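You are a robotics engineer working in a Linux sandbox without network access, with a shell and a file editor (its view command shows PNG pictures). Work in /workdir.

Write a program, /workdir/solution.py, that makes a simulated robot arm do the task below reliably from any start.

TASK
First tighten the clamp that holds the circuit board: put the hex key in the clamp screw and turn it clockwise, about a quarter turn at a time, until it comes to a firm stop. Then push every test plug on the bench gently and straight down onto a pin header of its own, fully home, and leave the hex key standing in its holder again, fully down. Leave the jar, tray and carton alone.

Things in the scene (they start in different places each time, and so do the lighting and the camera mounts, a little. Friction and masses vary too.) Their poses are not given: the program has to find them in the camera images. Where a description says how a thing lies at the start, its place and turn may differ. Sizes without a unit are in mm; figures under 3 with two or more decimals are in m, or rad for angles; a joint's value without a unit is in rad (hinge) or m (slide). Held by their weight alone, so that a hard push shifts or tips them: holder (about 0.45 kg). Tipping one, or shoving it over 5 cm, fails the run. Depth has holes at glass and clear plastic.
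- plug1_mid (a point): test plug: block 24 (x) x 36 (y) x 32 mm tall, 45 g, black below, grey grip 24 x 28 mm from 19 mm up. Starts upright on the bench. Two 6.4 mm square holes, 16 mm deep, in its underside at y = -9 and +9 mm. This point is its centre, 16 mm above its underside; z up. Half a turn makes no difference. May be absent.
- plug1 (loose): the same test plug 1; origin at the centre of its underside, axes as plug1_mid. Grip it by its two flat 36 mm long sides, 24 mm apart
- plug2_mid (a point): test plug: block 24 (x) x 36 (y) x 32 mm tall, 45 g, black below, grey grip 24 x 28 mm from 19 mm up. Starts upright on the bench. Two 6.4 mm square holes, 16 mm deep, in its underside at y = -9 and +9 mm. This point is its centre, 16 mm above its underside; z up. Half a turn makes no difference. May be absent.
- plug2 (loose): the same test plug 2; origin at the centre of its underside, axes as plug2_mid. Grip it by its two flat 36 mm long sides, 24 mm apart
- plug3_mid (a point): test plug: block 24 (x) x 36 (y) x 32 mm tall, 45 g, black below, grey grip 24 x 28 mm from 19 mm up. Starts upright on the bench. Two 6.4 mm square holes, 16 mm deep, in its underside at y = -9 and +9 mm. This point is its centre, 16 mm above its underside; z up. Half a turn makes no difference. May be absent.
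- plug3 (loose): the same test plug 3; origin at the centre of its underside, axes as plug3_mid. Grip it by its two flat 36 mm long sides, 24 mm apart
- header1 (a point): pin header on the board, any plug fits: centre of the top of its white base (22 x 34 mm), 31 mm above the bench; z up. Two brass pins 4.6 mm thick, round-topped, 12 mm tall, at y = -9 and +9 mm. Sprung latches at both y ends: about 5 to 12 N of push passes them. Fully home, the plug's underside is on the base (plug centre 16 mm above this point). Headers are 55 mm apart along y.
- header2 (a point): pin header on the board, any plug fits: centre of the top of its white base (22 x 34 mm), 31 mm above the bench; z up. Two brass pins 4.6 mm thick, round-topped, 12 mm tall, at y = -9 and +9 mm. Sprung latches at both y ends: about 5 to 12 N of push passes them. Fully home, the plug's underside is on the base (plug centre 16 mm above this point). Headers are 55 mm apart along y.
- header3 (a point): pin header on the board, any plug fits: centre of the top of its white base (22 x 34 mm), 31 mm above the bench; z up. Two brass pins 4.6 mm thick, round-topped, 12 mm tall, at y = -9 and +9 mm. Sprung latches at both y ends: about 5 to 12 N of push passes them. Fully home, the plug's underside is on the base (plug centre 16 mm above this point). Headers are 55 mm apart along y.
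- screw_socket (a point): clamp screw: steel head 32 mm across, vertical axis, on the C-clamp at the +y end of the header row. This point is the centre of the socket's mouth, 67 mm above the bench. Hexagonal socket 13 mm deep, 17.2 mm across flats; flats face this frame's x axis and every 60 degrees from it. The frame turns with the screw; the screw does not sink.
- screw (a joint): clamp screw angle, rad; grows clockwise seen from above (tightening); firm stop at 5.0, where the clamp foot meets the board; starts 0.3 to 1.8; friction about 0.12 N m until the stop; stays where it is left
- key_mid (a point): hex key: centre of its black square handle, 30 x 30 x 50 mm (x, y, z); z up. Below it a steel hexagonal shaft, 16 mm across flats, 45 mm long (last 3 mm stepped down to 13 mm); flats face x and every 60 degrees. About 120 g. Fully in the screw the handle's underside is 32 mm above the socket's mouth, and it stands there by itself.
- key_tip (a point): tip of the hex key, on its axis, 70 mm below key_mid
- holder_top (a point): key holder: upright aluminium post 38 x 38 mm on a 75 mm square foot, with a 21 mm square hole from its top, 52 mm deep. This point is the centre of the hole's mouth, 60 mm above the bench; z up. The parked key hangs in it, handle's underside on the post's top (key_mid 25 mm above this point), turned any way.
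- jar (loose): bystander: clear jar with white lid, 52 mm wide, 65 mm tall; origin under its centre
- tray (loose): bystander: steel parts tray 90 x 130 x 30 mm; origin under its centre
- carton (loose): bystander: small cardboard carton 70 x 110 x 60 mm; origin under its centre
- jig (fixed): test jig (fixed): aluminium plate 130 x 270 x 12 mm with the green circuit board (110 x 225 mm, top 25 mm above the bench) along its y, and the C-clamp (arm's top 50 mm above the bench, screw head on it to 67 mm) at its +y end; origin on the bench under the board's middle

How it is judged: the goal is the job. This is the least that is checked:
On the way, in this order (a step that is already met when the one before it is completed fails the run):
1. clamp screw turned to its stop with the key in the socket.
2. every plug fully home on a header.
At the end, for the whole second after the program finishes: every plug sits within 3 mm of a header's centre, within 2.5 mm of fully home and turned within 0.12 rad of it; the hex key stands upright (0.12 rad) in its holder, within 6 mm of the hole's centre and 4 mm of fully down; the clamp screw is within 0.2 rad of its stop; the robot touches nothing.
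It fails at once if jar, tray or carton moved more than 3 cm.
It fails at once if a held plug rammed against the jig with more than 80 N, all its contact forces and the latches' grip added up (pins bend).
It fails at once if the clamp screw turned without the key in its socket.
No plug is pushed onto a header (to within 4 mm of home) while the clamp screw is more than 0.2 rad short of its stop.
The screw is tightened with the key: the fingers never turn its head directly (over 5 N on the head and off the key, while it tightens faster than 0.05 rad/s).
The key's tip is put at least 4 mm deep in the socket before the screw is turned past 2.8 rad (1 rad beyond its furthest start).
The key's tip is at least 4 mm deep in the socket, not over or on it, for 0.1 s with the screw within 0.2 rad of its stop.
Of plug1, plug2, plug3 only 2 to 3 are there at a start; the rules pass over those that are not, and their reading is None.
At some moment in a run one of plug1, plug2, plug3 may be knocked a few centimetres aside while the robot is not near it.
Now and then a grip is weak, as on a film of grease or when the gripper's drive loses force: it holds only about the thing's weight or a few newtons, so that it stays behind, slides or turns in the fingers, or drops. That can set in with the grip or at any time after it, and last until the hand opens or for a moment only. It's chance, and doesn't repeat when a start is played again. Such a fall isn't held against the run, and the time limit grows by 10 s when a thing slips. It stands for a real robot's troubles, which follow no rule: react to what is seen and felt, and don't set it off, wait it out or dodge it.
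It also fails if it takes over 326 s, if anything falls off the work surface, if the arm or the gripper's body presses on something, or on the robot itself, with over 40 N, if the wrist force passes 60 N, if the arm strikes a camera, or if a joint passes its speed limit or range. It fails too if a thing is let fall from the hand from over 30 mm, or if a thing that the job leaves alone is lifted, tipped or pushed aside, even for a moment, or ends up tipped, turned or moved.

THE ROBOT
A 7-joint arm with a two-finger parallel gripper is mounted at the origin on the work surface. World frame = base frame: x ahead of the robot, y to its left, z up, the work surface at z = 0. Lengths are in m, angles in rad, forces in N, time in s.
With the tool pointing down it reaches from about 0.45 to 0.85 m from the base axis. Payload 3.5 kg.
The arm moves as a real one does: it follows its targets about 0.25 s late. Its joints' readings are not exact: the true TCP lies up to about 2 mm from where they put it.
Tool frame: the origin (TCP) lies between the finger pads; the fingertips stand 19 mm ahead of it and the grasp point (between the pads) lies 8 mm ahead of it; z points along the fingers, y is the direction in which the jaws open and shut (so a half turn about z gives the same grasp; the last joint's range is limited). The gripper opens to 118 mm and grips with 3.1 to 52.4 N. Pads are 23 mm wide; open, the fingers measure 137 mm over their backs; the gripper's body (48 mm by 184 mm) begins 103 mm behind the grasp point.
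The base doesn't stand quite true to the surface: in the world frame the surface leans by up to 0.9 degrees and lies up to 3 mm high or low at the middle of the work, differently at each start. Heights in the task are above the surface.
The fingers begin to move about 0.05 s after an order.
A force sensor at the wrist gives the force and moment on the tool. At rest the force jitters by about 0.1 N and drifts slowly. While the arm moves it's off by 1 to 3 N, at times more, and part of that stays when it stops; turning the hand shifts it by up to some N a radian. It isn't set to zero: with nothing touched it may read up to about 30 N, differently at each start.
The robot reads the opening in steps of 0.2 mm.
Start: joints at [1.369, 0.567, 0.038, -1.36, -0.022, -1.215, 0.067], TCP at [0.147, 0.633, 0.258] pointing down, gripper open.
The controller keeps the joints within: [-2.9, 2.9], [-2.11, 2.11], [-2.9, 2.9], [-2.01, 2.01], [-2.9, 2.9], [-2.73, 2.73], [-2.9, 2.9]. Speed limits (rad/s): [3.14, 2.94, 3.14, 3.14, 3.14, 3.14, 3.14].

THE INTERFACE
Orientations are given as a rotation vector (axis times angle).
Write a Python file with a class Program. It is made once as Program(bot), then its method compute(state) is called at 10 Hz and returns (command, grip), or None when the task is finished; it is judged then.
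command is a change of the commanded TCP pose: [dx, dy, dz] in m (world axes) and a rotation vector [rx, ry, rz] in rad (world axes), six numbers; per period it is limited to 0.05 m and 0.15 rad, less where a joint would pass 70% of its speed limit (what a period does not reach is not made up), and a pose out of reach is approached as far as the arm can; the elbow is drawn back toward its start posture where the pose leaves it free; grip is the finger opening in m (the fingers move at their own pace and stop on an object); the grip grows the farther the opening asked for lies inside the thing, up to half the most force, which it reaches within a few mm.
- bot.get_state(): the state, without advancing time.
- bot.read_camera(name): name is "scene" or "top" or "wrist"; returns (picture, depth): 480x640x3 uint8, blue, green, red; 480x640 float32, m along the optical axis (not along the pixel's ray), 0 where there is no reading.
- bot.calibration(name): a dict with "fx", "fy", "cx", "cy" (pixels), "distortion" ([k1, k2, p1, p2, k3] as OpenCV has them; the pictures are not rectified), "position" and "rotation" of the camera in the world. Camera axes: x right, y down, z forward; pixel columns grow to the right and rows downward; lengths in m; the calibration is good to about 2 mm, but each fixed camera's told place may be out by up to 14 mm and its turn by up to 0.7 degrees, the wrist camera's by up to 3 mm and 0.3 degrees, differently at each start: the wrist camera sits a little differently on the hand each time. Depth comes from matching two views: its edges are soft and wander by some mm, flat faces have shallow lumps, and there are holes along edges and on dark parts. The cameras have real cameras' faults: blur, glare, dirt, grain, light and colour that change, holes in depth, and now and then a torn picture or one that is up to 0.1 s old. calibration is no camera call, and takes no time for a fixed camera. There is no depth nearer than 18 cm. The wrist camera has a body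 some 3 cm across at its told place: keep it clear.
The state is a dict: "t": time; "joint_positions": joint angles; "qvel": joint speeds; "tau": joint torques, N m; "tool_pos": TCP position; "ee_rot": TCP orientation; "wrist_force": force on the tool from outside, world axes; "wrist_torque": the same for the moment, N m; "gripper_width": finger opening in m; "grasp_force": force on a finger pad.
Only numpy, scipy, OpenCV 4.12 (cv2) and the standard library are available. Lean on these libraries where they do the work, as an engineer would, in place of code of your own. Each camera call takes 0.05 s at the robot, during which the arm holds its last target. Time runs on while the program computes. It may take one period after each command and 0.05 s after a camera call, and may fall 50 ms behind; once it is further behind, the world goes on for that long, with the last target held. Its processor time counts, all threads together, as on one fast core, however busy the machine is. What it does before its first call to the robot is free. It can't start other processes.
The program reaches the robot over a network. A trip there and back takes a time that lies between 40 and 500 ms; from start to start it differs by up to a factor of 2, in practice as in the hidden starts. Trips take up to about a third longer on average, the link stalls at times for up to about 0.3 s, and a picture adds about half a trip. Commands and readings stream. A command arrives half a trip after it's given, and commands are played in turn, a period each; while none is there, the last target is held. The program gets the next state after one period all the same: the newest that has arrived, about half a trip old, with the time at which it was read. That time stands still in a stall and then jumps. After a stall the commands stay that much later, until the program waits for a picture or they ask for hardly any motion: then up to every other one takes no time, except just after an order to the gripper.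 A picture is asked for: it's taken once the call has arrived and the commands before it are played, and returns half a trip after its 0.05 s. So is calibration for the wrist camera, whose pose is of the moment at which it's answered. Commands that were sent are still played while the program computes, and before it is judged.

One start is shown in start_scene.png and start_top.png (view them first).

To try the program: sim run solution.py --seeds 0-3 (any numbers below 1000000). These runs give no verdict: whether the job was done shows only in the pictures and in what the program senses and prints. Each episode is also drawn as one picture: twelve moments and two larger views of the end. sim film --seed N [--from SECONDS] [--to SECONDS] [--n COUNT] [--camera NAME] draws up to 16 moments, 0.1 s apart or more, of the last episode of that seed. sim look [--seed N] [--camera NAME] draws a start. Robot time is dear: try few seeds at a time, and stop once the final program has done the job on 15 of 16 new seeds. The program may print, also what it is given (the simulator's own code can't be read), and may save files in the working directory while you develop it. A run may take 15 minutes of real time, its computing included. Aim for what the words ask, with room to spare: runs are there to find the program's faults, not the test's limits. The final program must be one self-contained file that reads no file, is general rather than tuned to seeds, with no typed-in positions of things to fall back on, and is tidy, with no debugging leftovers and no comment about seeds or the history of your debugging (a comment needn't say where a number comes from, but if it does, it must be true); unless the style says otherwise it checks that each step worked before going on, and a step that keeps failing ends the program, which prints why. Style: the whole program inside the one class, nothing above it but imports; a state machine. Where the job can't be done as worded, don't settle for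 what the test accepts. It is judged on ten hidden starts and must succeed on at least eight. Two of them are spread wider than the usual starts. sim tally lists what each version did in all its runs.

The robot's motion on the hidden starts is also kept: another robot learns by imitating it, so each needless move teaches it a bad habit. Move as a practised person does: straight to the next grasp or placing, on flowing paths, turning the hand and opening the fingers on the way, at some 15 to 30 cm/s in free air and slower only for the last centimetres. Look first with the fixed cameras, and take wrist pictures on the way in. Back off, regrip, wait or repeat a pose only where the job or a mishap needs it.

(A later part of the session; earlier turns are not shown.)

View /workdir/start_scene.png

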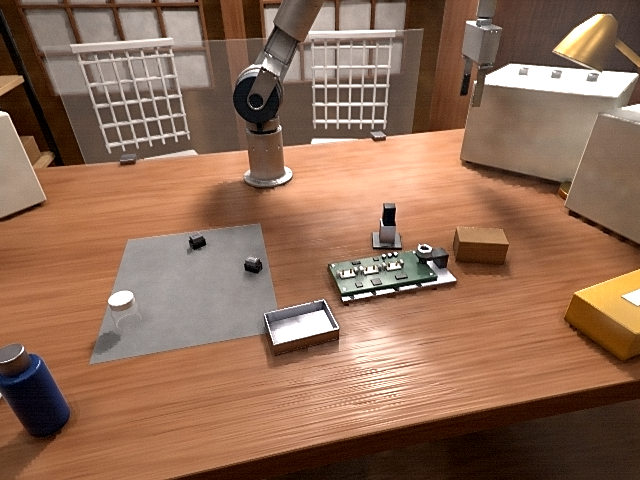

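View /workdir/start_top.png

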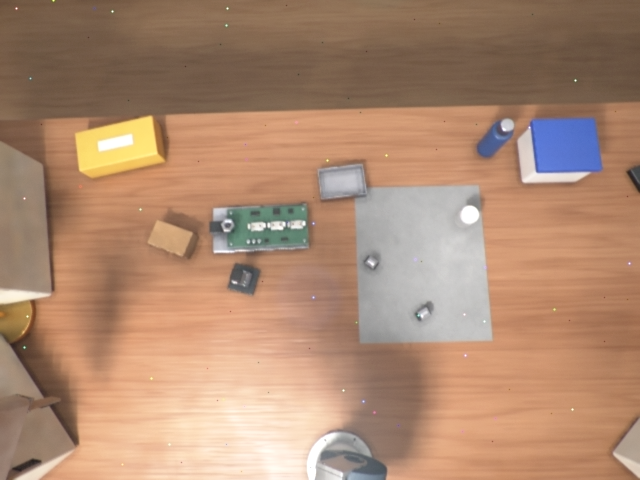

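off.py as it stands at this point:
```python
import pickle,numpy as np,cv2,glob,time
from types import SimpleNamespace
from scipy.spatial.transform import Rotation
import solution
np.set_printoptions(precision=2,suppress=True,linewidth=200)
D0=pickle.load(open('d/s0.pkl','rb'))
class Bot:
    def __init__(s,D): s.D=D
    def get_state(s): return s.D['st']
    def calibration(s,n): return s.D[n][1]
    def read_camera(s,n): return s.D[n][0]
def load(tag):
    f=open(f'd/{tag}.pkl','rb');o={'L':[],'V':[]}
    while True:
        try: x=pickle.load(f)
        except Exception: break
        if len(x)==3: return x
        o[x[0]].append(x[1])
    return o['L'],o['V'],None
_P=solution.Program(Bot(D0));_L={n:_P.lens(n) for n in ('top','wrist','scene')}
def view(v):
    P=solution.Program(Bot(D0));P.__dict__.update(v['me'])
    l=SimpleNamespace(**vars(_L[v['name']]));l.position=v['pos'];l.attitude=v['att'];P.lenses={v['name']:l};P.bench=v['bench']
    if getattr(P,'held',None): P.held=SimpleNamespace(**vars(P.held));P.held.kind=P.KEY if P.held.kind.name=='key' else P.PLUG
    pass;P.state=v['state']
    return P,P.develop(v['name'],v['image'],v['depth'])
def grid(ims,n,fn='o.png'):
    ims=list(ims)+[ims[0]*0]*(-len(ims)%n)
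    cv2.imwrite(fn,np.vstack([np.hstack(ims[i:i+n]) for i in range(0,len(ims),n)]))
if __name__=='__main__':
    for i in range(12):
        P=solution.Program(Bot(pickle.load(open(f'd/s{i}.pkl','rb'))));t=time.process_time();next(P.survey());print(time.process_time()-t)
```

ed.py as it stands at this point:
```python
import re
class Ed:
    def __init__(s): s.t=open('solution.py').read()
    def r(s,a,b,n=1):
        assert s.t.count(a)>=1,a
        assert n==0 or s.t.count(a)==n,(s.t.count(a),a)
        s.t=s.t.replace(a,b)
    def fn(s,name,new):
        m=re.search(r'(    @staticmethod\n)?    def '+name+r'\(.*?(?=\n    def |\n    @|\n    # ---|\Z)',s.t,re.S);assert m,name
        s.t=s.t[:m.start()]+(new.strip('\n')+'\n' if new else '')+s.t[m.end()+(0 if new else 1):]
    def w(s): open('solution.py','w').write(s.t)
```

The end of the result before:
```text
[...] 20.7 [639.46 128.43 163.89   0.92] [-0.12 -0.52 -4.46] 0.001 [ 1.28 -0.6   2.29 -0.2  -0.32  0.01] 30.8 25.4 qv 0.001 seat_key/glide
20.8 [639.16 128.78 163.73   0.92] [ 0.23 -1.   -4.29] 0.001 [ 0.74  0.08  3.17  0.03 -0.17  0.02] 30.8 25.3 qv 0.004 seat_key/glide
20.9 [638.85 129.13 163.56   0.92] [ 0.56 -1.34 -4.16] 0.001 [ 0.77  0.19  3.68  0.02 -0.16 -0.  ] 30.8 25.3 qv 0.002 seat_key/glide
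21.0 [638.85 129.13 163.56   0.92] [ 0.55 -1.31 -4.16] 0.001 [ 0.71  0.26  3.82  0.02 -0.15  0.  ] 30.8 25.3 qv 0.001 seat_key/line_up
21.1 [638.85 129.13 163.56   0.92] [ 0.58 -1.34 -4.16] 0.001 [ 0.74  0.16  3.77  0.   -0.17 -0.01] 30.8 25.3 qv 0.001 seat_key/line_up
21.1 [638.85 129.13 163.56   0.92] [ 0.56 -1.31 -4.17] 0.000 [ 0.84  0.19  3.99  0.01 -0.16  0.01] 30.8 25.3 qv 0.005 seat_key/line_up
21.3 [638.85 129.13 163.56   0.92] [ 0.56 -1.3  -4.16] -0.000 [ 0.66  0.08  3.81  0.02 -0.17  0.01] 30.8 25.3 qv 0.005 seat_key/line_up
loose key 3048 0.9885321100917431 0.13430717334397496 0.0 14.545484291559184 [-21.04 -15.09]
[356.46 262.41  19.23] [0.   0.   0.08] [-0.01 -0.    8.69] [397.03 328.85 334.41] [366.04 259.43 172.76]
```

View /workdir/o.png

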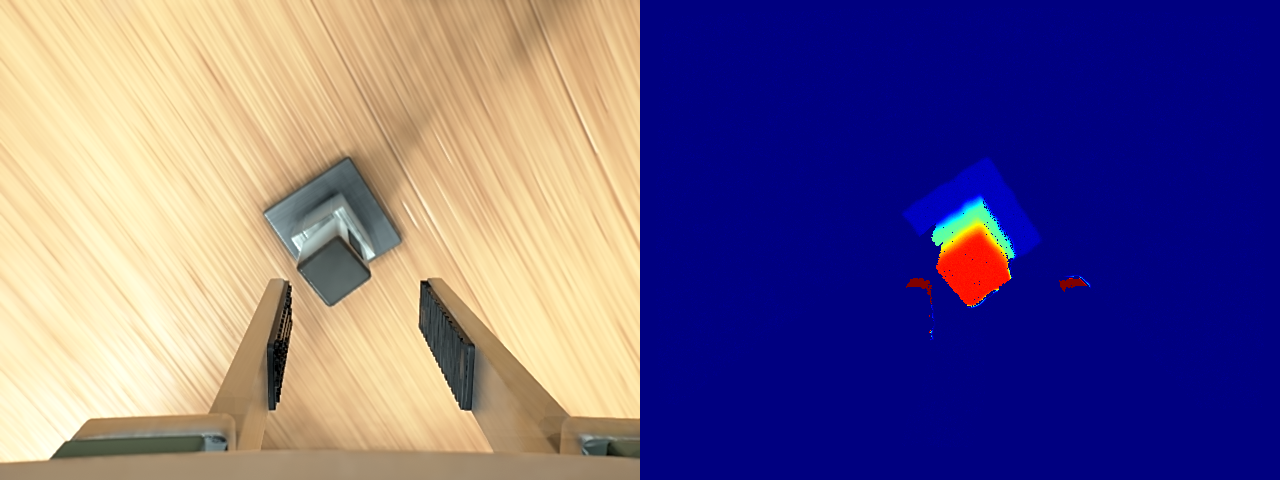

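```bash
cd /workdir && cat > col.py <<'E'
from off import *
import os,pickle
S=[];Q=[]
for f in sorted(glob.glob('d/[cefgh]_*.pkl')):
    tag=os.path.basename(f)[:-4]
    try: L,V,_=load(tag)
    except Exception as e: print(tag,e); continue
    vs=[v for v in V if v['where'].startswith('seat_key')]
    for v in (vs[:1] if tag!='h_3' else vs[:3]): S.append((tag,v))
    for st,pose,p,op,n in L[::3]:
        R=Rotation.from_rotvec(st['ee_rot']); w=st['tool_pos']*1000-R.apply([0,0,321]); Q.append([*w,st['joint_positions'][3],st['joint_positions'][5]])
pickle.dump(S,open('shafts.pkl','wb'))
Q=np.array(Q)
from scipy.optimize import least_squares
f=lambda c:np.hypot(np.hypot(Q[:,0],Q[:,1]),Q[:,2]-c[0])-np.sqrt(c[1]**2+c[2]**2+2*c[1]*c[2]*np.cos(Q[:,3]))
r=least_squares(f,[300,400,410]);print(r.x,np.abs(r.fun).max(),Q[:,3].min(), np.sqrt(r.x[1]**2+r.x[2]**2+2*r.x[1]*r.x[2]*np.cos([2.01,2.0,1.98,1.95])))
i=np.argsort(Q[:,3])[:400:40];print(np.c_[np.hypot(Q[i,0],Q[i,1]),Q[i,2:]])
ims=[]
for tag,v in S:
    im=cv2.resize(v['image'][215:295,295:385],None,fx=3,fy=3,interpolation=cv2.INTER_CUBIC);cv2.putText(im,f"{len(ims)} {tag} {v['state']['gripper_width']*1e3:.1f}",(3,15),0,.5,(0,0,255));ims.append(im)
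grid(ims,6)
E
python3 col.py
```

View /workdir/o.png

```text
[257.77 462.17 462.18] 57.24653539817359 -2.0051547136751062 [495.53 499.43 507.18 518.72]
[[408.91 494.86  -2.01  -0.81]
 [479.98 387.29  -2.    -0.58]
 [486.15 412.04  -1.99  -0.63]
 [440.34 428.91  -1.99  -0.69]
 [466.28 400.38  -1.98  -0.62]
 [468.86 446.94  -1.98  -0.79]
 [493.78 389.46  -1.97  -0.59]
 [464.33 488.47  -1.96  -0.81]
 [478.77 444.09  -1.96  -0.71]
 [489.15 427.64  -1.95  -0.68]]
```

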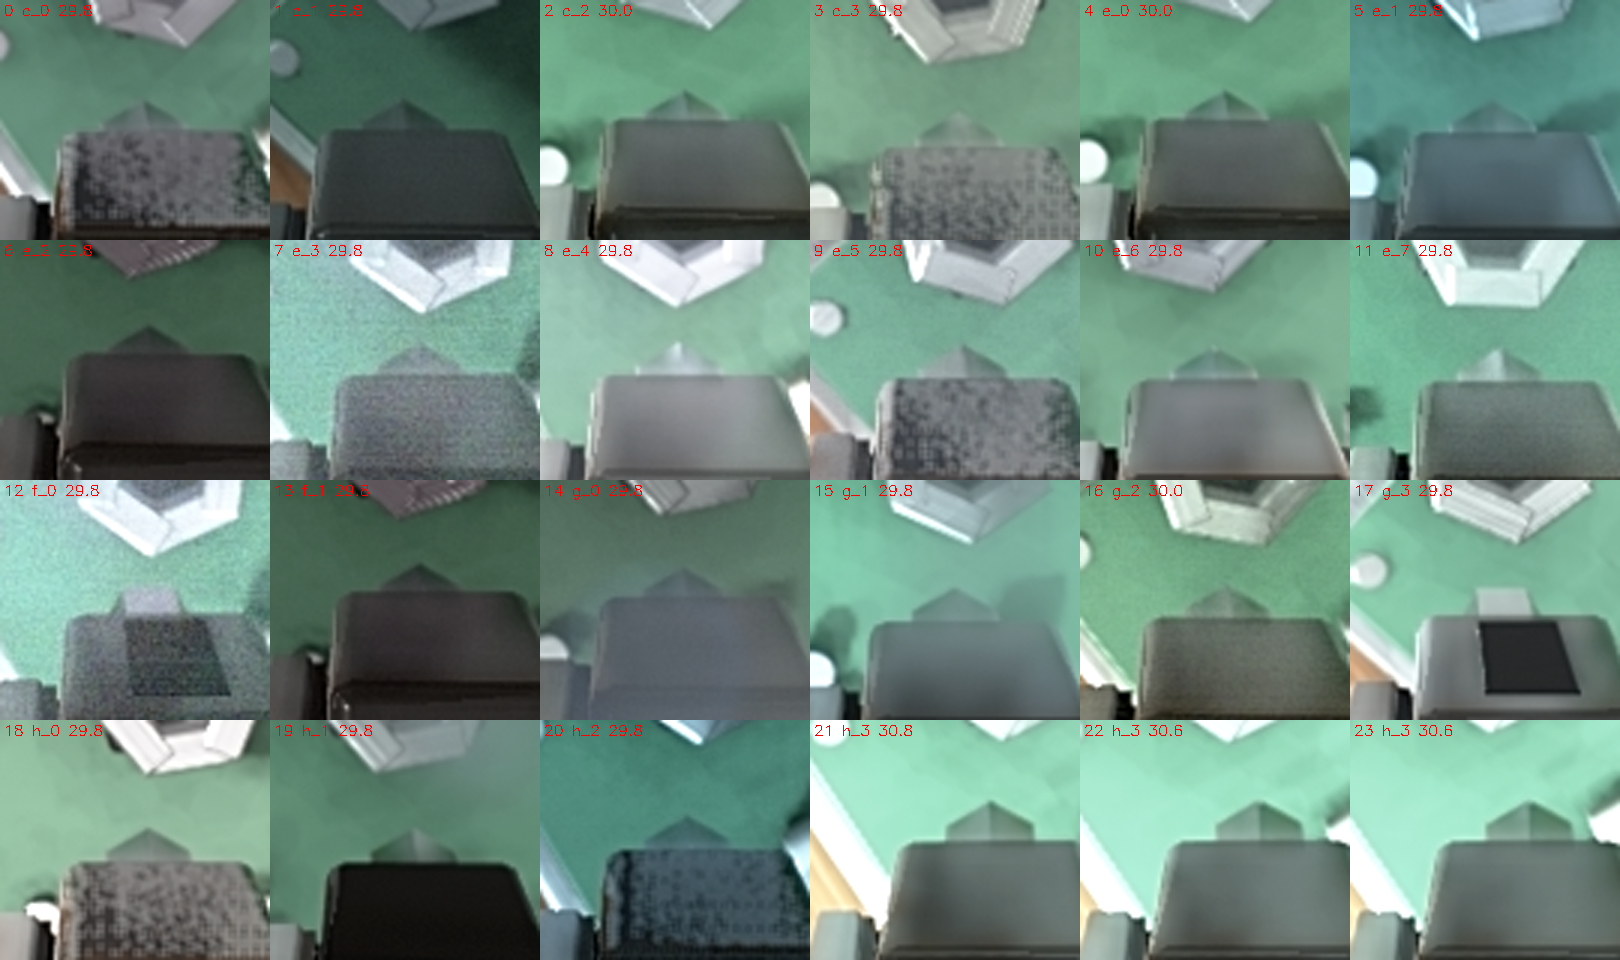

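```bash
cd /workdir && cat > q.py <<'E'
from off import *
import os
for f in sorted(glob.glob('d/[cefgh]_*.pkl')):
    tag=os.path.basename(f)[:-4]; L,V,_=load(tag); seen=set()
    for st,pose,p,op,n in L:
        R=Rotation.from_rotvec(st['ee_rot']); w=st['tool_pos']*1000-R.apply([0,0,321])
        k=(n.split('/')[0],n.split('/')[-1] if n.endswith(('close','release')) else '')
        if k[1] and k not in seen and np.hypot(*p[:2])<490:
            seen.add(k); print(tag,k,f"r {np.hypot(*p[:2]):.0f} wrist {np.hypot(*w[:2]):.0f} {w[2]:.0f}",'lag',p-pose[:3],'lean',pose[4:],np.array(st['joint_positions'])[1:6])
E
python3 q.py
```

```bash
cd /workdir && cat > sh2.py <<'E'
from off import *
import pickle
from itertools import product
S=pickle.load(open('shafts.pkl','rb'));ims=[]
for tag,v in S:
    P,view_=view(v);w=view_;P.measure_held(w);self=P
    origin, attitude = self.held_frame(w)
    fits=[];im=cv2.resize(v['image'][215:295,295:385]*0+np.clip(w.image[215:295,295:385],0,255).astype(np.uint8),None,fx=3,fy=3,interpolation=cv2.INTER_CUBIC)
    for flats in (0, self.SIXTH / 2):
        edges = self.sides(self.rotated(self.hexagon(16), flats), 3, ((0.05, 0.35), (0.35, 0.65), (0.65, 0.95)))
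        edges = edges[edges[..., 0].min(axis=1) > 4.5]
        corners=self.rotated(self.hexagon(16), flats)
        def outline(x):
            return self.project(w, origin + attitude.apply(edges.reshape(-1, 3) + [x[0], x[1], 0])).reshape(-1, 2, 2)
        st=np.arange(-3.6,3.61,.3)
        f=self.fit_edges(w, outline, list(product(st,st)), [1.5,1.5])
        f.prof=self.edge_profiles(w,outline(f.x),0.25)[2].max(axis=1); fits.append(f)
        for l in outline(f.x): cv2.line(im,*[tuple(np.round(((p-[295,215])+.5)*3-.5).astype(int).tolist()) for p in l],(0,0,255) if flats else (255,0,0))
    print(tag,[(f.x,round(f.share,2),round(float(f.strength),2),f.prof) for f in fits]);ims.append(im)
grid(ims,6)
E
python3 sh2.py | sed 's/array//g; s/, dtype=float32//g; s/np.float64//g'
```

View /workdir/o.png

```text
c_0 ('fetch_plug', 'close') r 461 wrist 461 348 lag [0.54 0.31 1.68] lean [0.   0.01] [ 0.69 -0.31 -2.    0.42 -0.51]
c_3 ('fetch_plug', 'close') r 434 wrist 467 347 lag [1.14 0.24 2.06] lean [0.05 0.09] [ 0.77 -0.5  -1.95  0.57 -0.68]
e_1 ('fetch_plug', 'close') r 478 wrist 478 347 lag [ 1.16 -1.05  1.05] lean [0. 0.] [ 0.84 -0.62 -1.88  0.79 -0.68]
e_2 ('fetch_plug', 'close') r 479 wrist 481 351 lag [-0.1  -0.16  2.8 ] lean [0. 0.] [ 0.65 -0.14 -2.    0.2  -0.51]
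e_5 ('regrip_key', 'close') r 471 wrist 478 458 lag [ 0.14 -0.12 -0.06] lean [0. 0.] [ 0.46 -0.14 -1.95  0.09 -0.75]
e_5 ('push_plug', 'release') r 475 wrist 480 380 lag [ 0.03  0.03 -1.  ] lean [0. 0.] [ 0.59 -0.13 -2.    0.13 -0.57]
e_5 ('fetch_plug', 'close') r 449 wrist 469 354 lag [ 0.28 -0.79  1.77] lean [0.03 0.05] [ 0.68 -0.28 -2.    0.31 -0.57]
e_6 ('fetch_plug', 'close') r 469 wrist 473 354 lag [-0.05 -1.19  1.6 ] lean [0. 0.] [ 0.68 -0.29 -1.98  0.37 -0.54]
g_0 ('push_plug', 'release') r 479 wrist 479 380 lag [ 0.02 -0.01 -1.  ] lean [ 0. -0.] [ 0.6  -0.16 -1.99  0.18 -0.56]
g_1 ('fetch_key', 'close') r 477 wrist 481 422 lag [0.39 0.09 1.72] lean [0. 0.] [ 0.51 -0.07 -1.99  0.06 -0.66]
g_1 ('park_key', 'release') r 475 wrist 479 420 lag [ 0.01 -0.07 -1.  ] lean [ 0. -0.] [ 0.53 -0.16 -1.97  0.13 -0.66]
g_1 ('fetch_plug', 'close') r 480 wrist 483 354 lag [ 0.47 -0.1   2.94] lean [0. 0.] [ 0.77 -0.49 -1.9   0.58 -0.62]
g_2 ('fetch_plug', 'close') r 465 wrist 460 348 lag [-0.07 -0.99  1.82] lean [0. 0.] [ 0.69 -0.32 -2.    0.42 -0.5 ]
h_1 ('park_key', 'release') r 489 wrist 489 423 lag [ 0.05 -0.02 -1.  ] lean [ 0. -0.] [ 0.52 -0.11 -1.95  0.1  -0.67]
h_1 ('fetch_plug', 'close') r 478 wrist 481 352 lag [ 0.61 -0.02  1.76] lean [0. 0.] [ 0.76 -0.45 -1.92  0.56 -0.6 ]
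h_1 ('push_plug', 'release') r 466 wrist 469 379 lag [-0.02  0.01 -1.  ] lean [-0.  0.] [ 0.63 -0.28 -1.99  0.31 -0.58]
h_3 ('fetch_key', 'close') r 443 wrist 469 426 lag [0.53 0.24 2.42] lean [-0.04  0.06] [ 0.5  -0.15 -2.    0.12 -0.73]
h_3 ('park_key', 'release') r 437 wrist 440 427 lag [ 0.05 -0.12 -1.  ] lean [ 0. -0.] [ 0.57 -0.48 -1.99  0.41 -0.69]
h_3 ('fetch_plug', 'close') r 443 wrist 468 357 lag [ 0.77 -0.08  2.52] lean [0.02 0.07] [ 0.84 -0.66 -1.91  0.73 -0.75]
```

```text
c_0 [(([-0.67,  0.3 ]), (0.8), 1.48, ([2.48, 2.71, 3.3 , 0.77, 2.24])), (([-0.4 ,  0.22]), (1.0), 1.69, ([1.78, 4.11, 4.88, 1.43, 3.28, 2.51]))]
c_1 [(([-0.79,  0.22]), (0.8), 1.49, ([1.9 , 3.4 , 3.66, 0.97, 1.71])), (([-0.62, -0.04]), (1.0), 1.83, ([3.97, 4.82, 4.69, 2.48, 2.27, 2.46]))]
c_2 [(([-0.42, -0.05]), (0.8), 1.79, ([4.73, 3.68, 3.45, 0.88, 4.26])), (([-0.09,  0.05]), (1.0), 2.19, ([3.12, 4.88, 6.29, 3.89, 6.55, 4.44]))]
c_3 [(([-0.6 ,  0.06]), (0.6), 1.35, ([3.1 , 2.2 , 0.96, 1.05, 2.28])), (([-0., -0.]), (1.0), 1.45, ([2.07, 1.47, 2.06, 0.92, 3.47, 3.15]))]
e_0 [(([-0.28,  0.08]), (0.8), 1.93, ([4.82, 3.81, 4.86, 1.4 , 4.55])), (([-0., -0.]), (1.0), 2.32, ([2.47, 6.47, 7.82, 4.93, 6.86, 4.63]))]
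e_1 [(([-0., -0.]), (0.2), 1.36, ([2.58, 2.13, 1.11, 1.27, 2.46])), (([-0., -0.]), (1.0), 1.58, ([2.02, 2.34, 2.21, 2.57, 4.06, 2.11]))]
e_2 [(([-0.58,  0.19]), (0.8), 1.74, ([3.02, 3.72, 3.87, 1.5 , 3.39])), (([-0.4 ,  0.08]), (1.0), 2.1, ([3.56, 5.28, 5.8 , 4.61, 4.4 , 3.18]))]
e_3 [(([-0.23, -0.44]), (0.8), 1.71, ([4.17, 1.99, 2.3 , 3.08, 3.27])), (([-0.31,  0.1 ]), (1.0), 2.04, ([3.31, 3.95, 4.73, 3.09, 5.26, 4.98]))]
e_4 [(([-0.17,  5.  ]), (0.6), 1.0, ([0.15, 3.93, 2.13, 0.44, 0.25])), (([-4.04, -2.06]), (0.33), 1.53, ([1.41, 5.43, 2.  , 1.03, 6.23, 0.58]))]
e_5 [(([-0.51, -0.12]), (0.8), 1.65, ([1.38, 6.06, 4.37, 1.42, 1.76])), (([-3.18, -4.06]), (0.33), 1.96, ([4.73, 4.7 , 5.8 , 0.67, 2.2 , 7.21]))]
e_6 [(([-0.71, -0.05]), (0.8), 1.71, ([3.59, 2.45, 2.92, 2.49, 3.31])), (([-0.38, -0.15]), (1.0), 1.76, ([1.05, 4.06, 3.2 , 2.79, 4.6 , 3.79]))]
e_7 [(([-0.33,  0.09]), (0.4), 1.63, ([1.4 , 3.6 , 2.31, 2.33, 4.09])), (([-0.4 ,  0.21]), (0.83), 2.01, ([4.59, 4.86, 1.91, 7.65, 3.97, 2.49]))]
f_0 [(([-0.08,  0.68]), (0.2), 1.58, ([4.24, 2.73, 1.75, 2.25, 1.81])), (([-4.69, -5.13]), (0.67), 2.58, ([ 2.65, 11.75,  7.49,  5.44,  9.2 ,  5.45]))]
f_1 [(([-0.54,  0.07]), (0.8), 1.72, ([2.62, 3.76, 4.01, 1.64, 3.12])), (([-0.34,  0.01]), (1.0), 2.11, ([3.8 , 5.21, 6.02, 4.99, 4.18, 2.78]))]
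g_0 [(([-0.63,  0.15]), (0.8), 1.29, ([2.18, 2.37, 1.98, 0.52, 1.7 ])), (([-0.29,  0.09]), (1.0), 1.57, ([2.28, 3.01, 2.63, 1.77, 2.89, 2.41]))]
g_1 [(([-0.42,  0.18]), (0.8), 1.77, ([5.31, 2.62, 2.92, 1.41, 4.15])), (([-0.1 , -0.05]), (1.0), 2.19, ([2.23, 4.25, 4.19, 5.3 , 6.29, 7.47]))]
g_2 [(([-0.8,  0.3]), (0.8), 1.73, ([2.76, 6.37, 3.78, 0.97, 2.31])), (([-0.49,  0.1 ]), (1.0), 2.07, ([7.54, 6.43, 3.73, 2.35, 3.76, 2.98]))]
g_3 [(([-0.04,  0.89]), (0.8), 2.14, ([1.09, 6.43, 5.64, 6.04, 5.21])), (([-4.78, -4.29]), (0.5), 2.78, ([ 7.71, 13.36,  2.81,  5.88, 13.35,  6.37]))]
h_0 [(([-0.5 , -0.33]), (0.8), 2.35, ([6.26, 7.27, 6.64, 2.27, 6.11])), (([-0.21, -0.44]), (1.0), 2.98, ([ 9.22, 10.03,  8.76,  8.84,  8.98,  7.55]))]
h_1 [(([-0.25, -0.39]), (0.8), 1.41, ([4.13, 1.97, 1.81, 0.58, 2.27])), (([-3.33,  4.45]), (0.17), 2.59, ([ 9.72,  5.1 ,  1.67,  6.39,  7.86, 12.64]))]
h_2 [(([0.2 , 0.01]), (0.8), 1.86, ([3.91, 4.59, 4.13, 1.37, 4.01])), (([ 0.57, -0.04]), (1.0), 2.28, ([5.32, 6.08, 5.63, 4.46, 5.33, 4.42]))]
h_3 [(([ 0.24, -3.77]), (0.6), 2.72, ([7.43, 9.32, 9.14, 5.63, 6.  ])), (([ 0.25, -4.08]), (1.0), 3.49, ([14.58, 13.11, 13.77,  9.95, 10.12, 11.79]))]
h_3 [(([ 0.06, -3.51]), (0.4), 2.99, ([ 7.8 , 11.15, 12.76,  6.97,  6.83])), (([ 0.25, -3.89]), (1.0), 3.62, ([15.17, 16.29, 16.68, 10.34, 10.42, 10.52]))]
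h_3 [(([ 0.13, -3.66]), (0.6), 3.04, ([ 9.36, 10.2 , 11.69,  6.97,  8.23])), (([ 0.33, -3.84]), (1.0), 3.65, ([13.86, 14.7 , 15.94, 10.9 , 12.65, 12.12]))]
```

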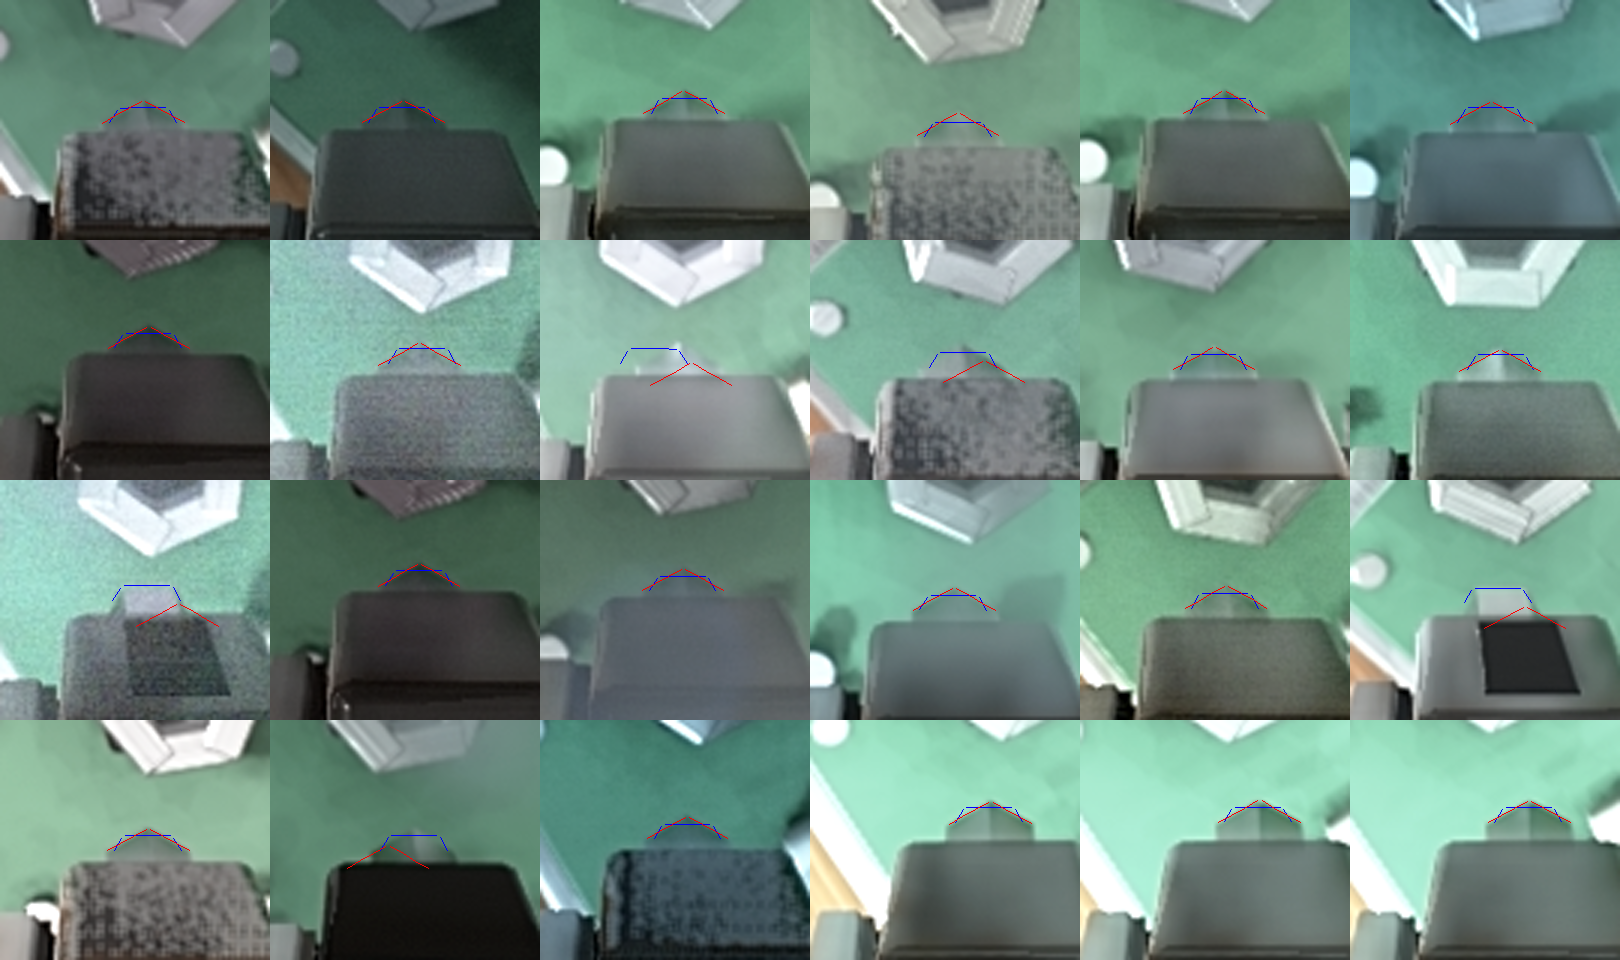

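```bash
cd /workdir && python3 - <<'E'
from ed import Ed
e=Ed()
e.r('''        lean = max(0, self.NEAREST_REACH - np.hypot(*xy)) / self.WRIST_BACK
''','''        nearest = np.interp(z, (40, 90), (self.NEAREST_REACH, self.NEAREST_REACH - 35))
        lean = max(0, nearest - np.hypot(*xy)) / self.WRIST_BACK
''')
e.r('''"""A pose pointing down; close to the base the hand leans so that the wrist stays in reach."""''','''"""A pose pointing down; low and close to the base the hand leans so that the wrist stays in reach."""''')
e.r("and the least radius the wrist is sent to.","and the wrist's least radius when low.")
e.r('''            yield from self.glide([self.hand_for(xy, tip + 4.5, yaw)], 40)
            yield from self.settle(2.5)
''','''            yield from self.glide([self.hand_for(xy, tip + 9, yaw)], 60)
            yield from self.settle(5)
''')
e.r('''            yield from self.glide([self.hand_for(xy, mouth + 4, yaw)], 40)
            yield from self.settle()
''','''            yield from self.glide([self.hand_for(xy, mouth + 9, yaw)], 60)
            yield from self.settle(5)
''')
e.r('''        Returns the flats' angle in the key's frame and whether the picture left no doubt.
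        """
        origin, attitude = self.held_frame(view)
''','''        Fingers that stand wider than the handle mean that the key is cocked between them, its tip to one side.
        Returns the flats' angle in the key's frame and whether the picture left no doubt.
        """
        origin, attitude = self.held_frame(view)
        aside = np.clip(6 * (self.state["gripper_width"] * 1000 - 30), 0.4, 6)
''')
e.r('''            starts = list(product(np.arange(-1.2, 1.21, 0.2), (-0.4, -0.2, 0, 0.2, 0.4)))
            fits.append(self.fit_edges(view, outline, starts, [0.5, 0.3]))''','''            starts = list(product(np.arange(-1.2, 1.21, 0.2), np.linspace(-aside, aside, 41)))
            fits.append(self.fit_edges(view, outline, starts, [0.5, 0.75 * aside]))''')
e.r('''        if sure and fits[better].share > 0.7:
            self.held.offset = self.held.offset + self.held.turn.apply([*fits[better].x, 0])
''','''        if (sure or aside > 1.5) and fits[better].share > 0.7:
            self.held.offset = self.held.offset + self.held.turn.apply([*fits[better].x, 0])
            self.held.turn = self.held.turn * Rotation.from_euler("x", fits[better].x[1] / self.KEY.grip)
''')
e.w()
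E
cat > sh3.py <<'E'
from off import *
import pickle
for tag,v in pickle.load(open('shafts.pkl','rb')):
    P,w=view(v);P.measure_held(w);o=P.held.offset.copy();r=P.measure_shaft(w);print(tag,r,P.held.offset-o,P.held.turn.apply([0,0,1]))
for tag in 'h_1 e_0 c_2 f_1 e_2'.split():
    L,V,_=load(tag);last=None;print(tag)
    import itertools
    for k,g in itertools.groupby(L,lambda l:l[4]):
        g=list(g)
        if k.startswith('seat_key/press'):
            st,pose,p,_,_=g[-1]
            if last is None:last=pose[:2].copy()
            c,s=np.cos(pose[3]),np.sin(pose[3]);Rm=np.array([[c,s],[-s,c]])
            print('  ',round(st['t'],1),'cmd',Rm@(pose[:2]-last),'act',Rm@(p[:2]-last),'z',round(p[2],1),'yaw',round(pose[3],2))
E
python3 sh3.py
```

```text
c_0 (0.5235987755982988, np.False_) [0. 0. 0.] [ 0. -0. -1.]
c_1 (0.5235987755982988, np.True_) [-0.55  0.04  0.  ] [-0. -0. -1.]
c_2 (0.5235987755982988, np.True_) [-0.1  -0.03 -0.  ] [ 0.  0. -1.]
c_3 (0.5235987755982988, np.False_) [0. 0. 0.] [ 0. -0. -1.]
e_0 (0.5235987755982988, np.True_) [-0.  0.  0.] [ 0. -0. -1.]
e_1 (0.5235987755982988, np.True_) [-0. -0.  0.] [-0. -0. -1.]
e_2 (0.5235987755982988, np.True_) [-0.39 -0.08 -0.  ] [ 0.  0. -1.]
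e_3 (0.5235987755982988, np.True_) [-0.32 -0.06 -0.  ] [ 0.  0. -1.]
e_4 (0.5235987755982988, np.True_) [0. 0. 0.] [ 0.  0. -1.]
e_5 (0.5235987755982988, np.True_) [-0.18  0.03  0.  ] [-0. -0. -1.]
e_6 (0.5235987755982988, np.False_) [0. 0. 0.] [ 0. -0. -1.]
e_7 (0.5235987755982988, np.True_) [-0.43 -0.08 -0.  ] [ 0.  0. -1.]
f_0 (0.5235987755982988, np.False_) [0. 0. 0.] [-0.  0. -1.]
f_1 (0.5235987755982988, np.True_) [-0.38  0.04 -0.  ] [ 0. -0. -1.]
g_0 (0.5235987755982988, np.True_) [-0.24 -0.08  0.  ] [-0.  0. -1.]
g_1 (0.5235987755982988, np.True_) [-0.11  0.04 -0.  ] [ 0. -0. -1.]
g_2 (0.5235987755982988, np.True_) [-0.49 -0.09  0.  ] [-0.  0. -1.]
g_3 (0.0, np.True_) [0. 0. 0.] [ 0. -0. -1.]
h_0 (0.5235987755982988, np.True_) [-0.12  0.35 -0.  ] [ 0. -0. -1.]
h_1 (0.5235987755982988, np.True_) [-0.08  0.2  -0.  ] [ 0. -0. -1.]
h_2 (0.5235987755982988, np.True_) [0.5  0.03 0.  ] [ 0. -0. -1.]
h_3 (0.5235987755982988, np.True_) [ 0.21  4.17 -0.01] [-0.04 -0.05 -1.  ]
h_3 (0.5235987755982988, np.True_) [ 0.18  3.82 -0.01] [-0.04 -0.05 -1.  ]
h_3 (0.5235987755982988, np.True_) [ 0.31  3.91 -0.01] [-0.04 -0.05 -1.  ]
h_1
   11.9 cmd [0. 0.] act [-0.33  0.09] z 151.0 yaw 0.97
   15.7 cmd [-0.77  0.22] act [-0.65  0.2 ] z 151.0 yaw 0.97
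   20.9 cmd [-1.26 -0.41] act [-1.4  -0.46] z 146.4 yaw 0.97
e_0
   12.3 cmd [0. 0.] act [-0.2   0.43] z 162.5 yaw 1.35
   14.5 cmd [0. 0.] act [-0.13  0.08] z 159.1 yaw 1.35
   20.1 cmd [ 0.2  -0.88] act [ 0.33 -0.8 ] z 159.1 yaw 1.35
   24.9 cmd [0.66 0.61] act [0.71 0.56] z 162.0 yaw 1.35
   35.3 cmd [0.01 0.11] act [-0.24  0.09] z 159.1 yaw 1.36
   42.4 cmd [-0.04  0.15] act [-0.12  0.03] z 159.1 yaw 0.83
   47.6 cmd [ 0.87 -0.17] act [ 0.87 -0.34] z 161.7 yaw 1.36
   53.4 cmd [-0.18  0.99] act [-0.29  0.94] z 159.1 yaw 1.36
   61.8 cmd [-0.65 -0.5 ] act [-0.61 -0.44] z 155.1 yaw 1.36
c_2
   14.4 cmd [0. 0.] act [ 0.38 -0.27] z 159.0 yaw 1.34
   18.4 cmd [ 0.21 -0.88] act [ 0.76 -0.88] z 162.5 yaw 1.34
   21.0 cmd [ 0.21 -0.88] act [ 0.22 -1.33] z 158.9 yaw 1.34
   27.0 cmd [0.66 0.62] act [0.93 0.44] z 159.0 yaw 1.34
   35.0 cmd [-0.86  0.26] act [-0.94 -0.01] z 155.0 yaw 1.34
f_1
   57.9 cmd [0. 0.] act [-0.01 -0.04] z 143.8 yaw 0.91
e_2
   13.2 cmd [0. 0.] act [0.01 0.  ] z 144.1 yaw 0.9
```

```bash
cd /workdir && python3 - <<'E'
from ed import Ed
e=Ed()
e.r("np.arange(-1.2, 1.21, 0.2), np.linspace","np.arange(-2, 2.1, 0.2), np.linspace")
e.r("[0.5, 0.75 * aside]","[0.7, 0.75 * aside]")
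e.r("self.rotated(self.hexagon(16), flats), 3,","self.rotated(self.hexagon(15.7), flats), 3,")
e.r("edges[..., 0].min(axis=1) > 4.8]","edges[..., 0].min(axis=1) > 4.7]")
e.w()
E
python3 sh3.py | head -24
```

```text
c_0 (0.5235987755982988, np.False_) [0. 0. 0.] [ 0. -0. -1.]
c_1 (0.5235987755982988, np.True_) [-0.37  0.06  0.  ] [-0. -0. -1.]
c_2 (0.5235987755982988, np.True_) [0.08 0.   0.  ] [ 0. -0. -1.]
c_3 (0.5235987755982988, np.False_) [0. 0. 0.] [ 0. -0. -1.]
e_0 (0.5235987755982988, np.True_) [ 0.15 -0.03  0.  ] [ 0.  0. -1.]
e_1 (0.5235987755982988, np.True_) [ 0.17  0.03 -0.  ] [-0. -0. -1.]
e_2 (0.5235987755982988, np.True_) [-0.17 -0.12 -0.  ] [ 0.  0. -1.]
e_3 (0.5235987755982988, np.True_) [-0.12 -0.07 -0.  ] [ 0.  0. -1.]
e_4 (0.5235987755982988, np.True_) [0. 0. 0.] [ 0.  0. -1.]
e_5 (0.5235987755982988, np.True_) [-0.  0.  0.] [-0. -0. -1.]
e_6 (0.5235987755982988, np.False_) [0. 0. 0.] [ 0. -0. -1.]
e_7 (0.5235987755982988, np.True_) [-0.28 -0.11 -0.  ] [ 0.  0. -1.]
f_0 (0.5235987755982988, np.False_) [0. 0. 0.] [-0.  0. -1.]
f_1 (0.5235987755982988, np.True_) [-0.19  0.03 -0.  ] [ 0. -0. -1.]
g_0 (0.5235987755982988, np.True_) [-0.08 -0.08  0.  ] [-0.  0. -1.]
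g_1 (0.5235987755982988, np.True_) [0.07 0.07 0.  ] [ 0. -0. -1.]
g_2 (0.5235987755982988, np.True_) [-0.31 -0.05  0.  ] [-0.  0. -1.]
g_3 (0.0, np.True_) [0. 0. 0.] [ 0. -0. -1.]
h_0 (0.5235987755982988, np.True_) [0.05 0.36 0.  ] [ 0. -0. -1.]
h_1 (0.5235987755982988, np.True_) [0.1 0.2 0. ] [ 0. -0. -1.]
h_2 (0.5235987755982988, np.True_) [0.69 0.   0.  ] [ 0. -0. -1.]
h_3 (0.5235987755982988, np.True_) [ 0.38  4.16 -0.01] [-0.04 -0.05 -1.  ]
h_3 (0.5235987755982988, np.True_) [ 0.38  3.81 -0.01] [-0.04 -0.05 -1.  ]
h_3 (0.5235987755982988, np.True_) [ 0.48  3.9  -0.02] [-0.04 -0.05 -1.  ]
```

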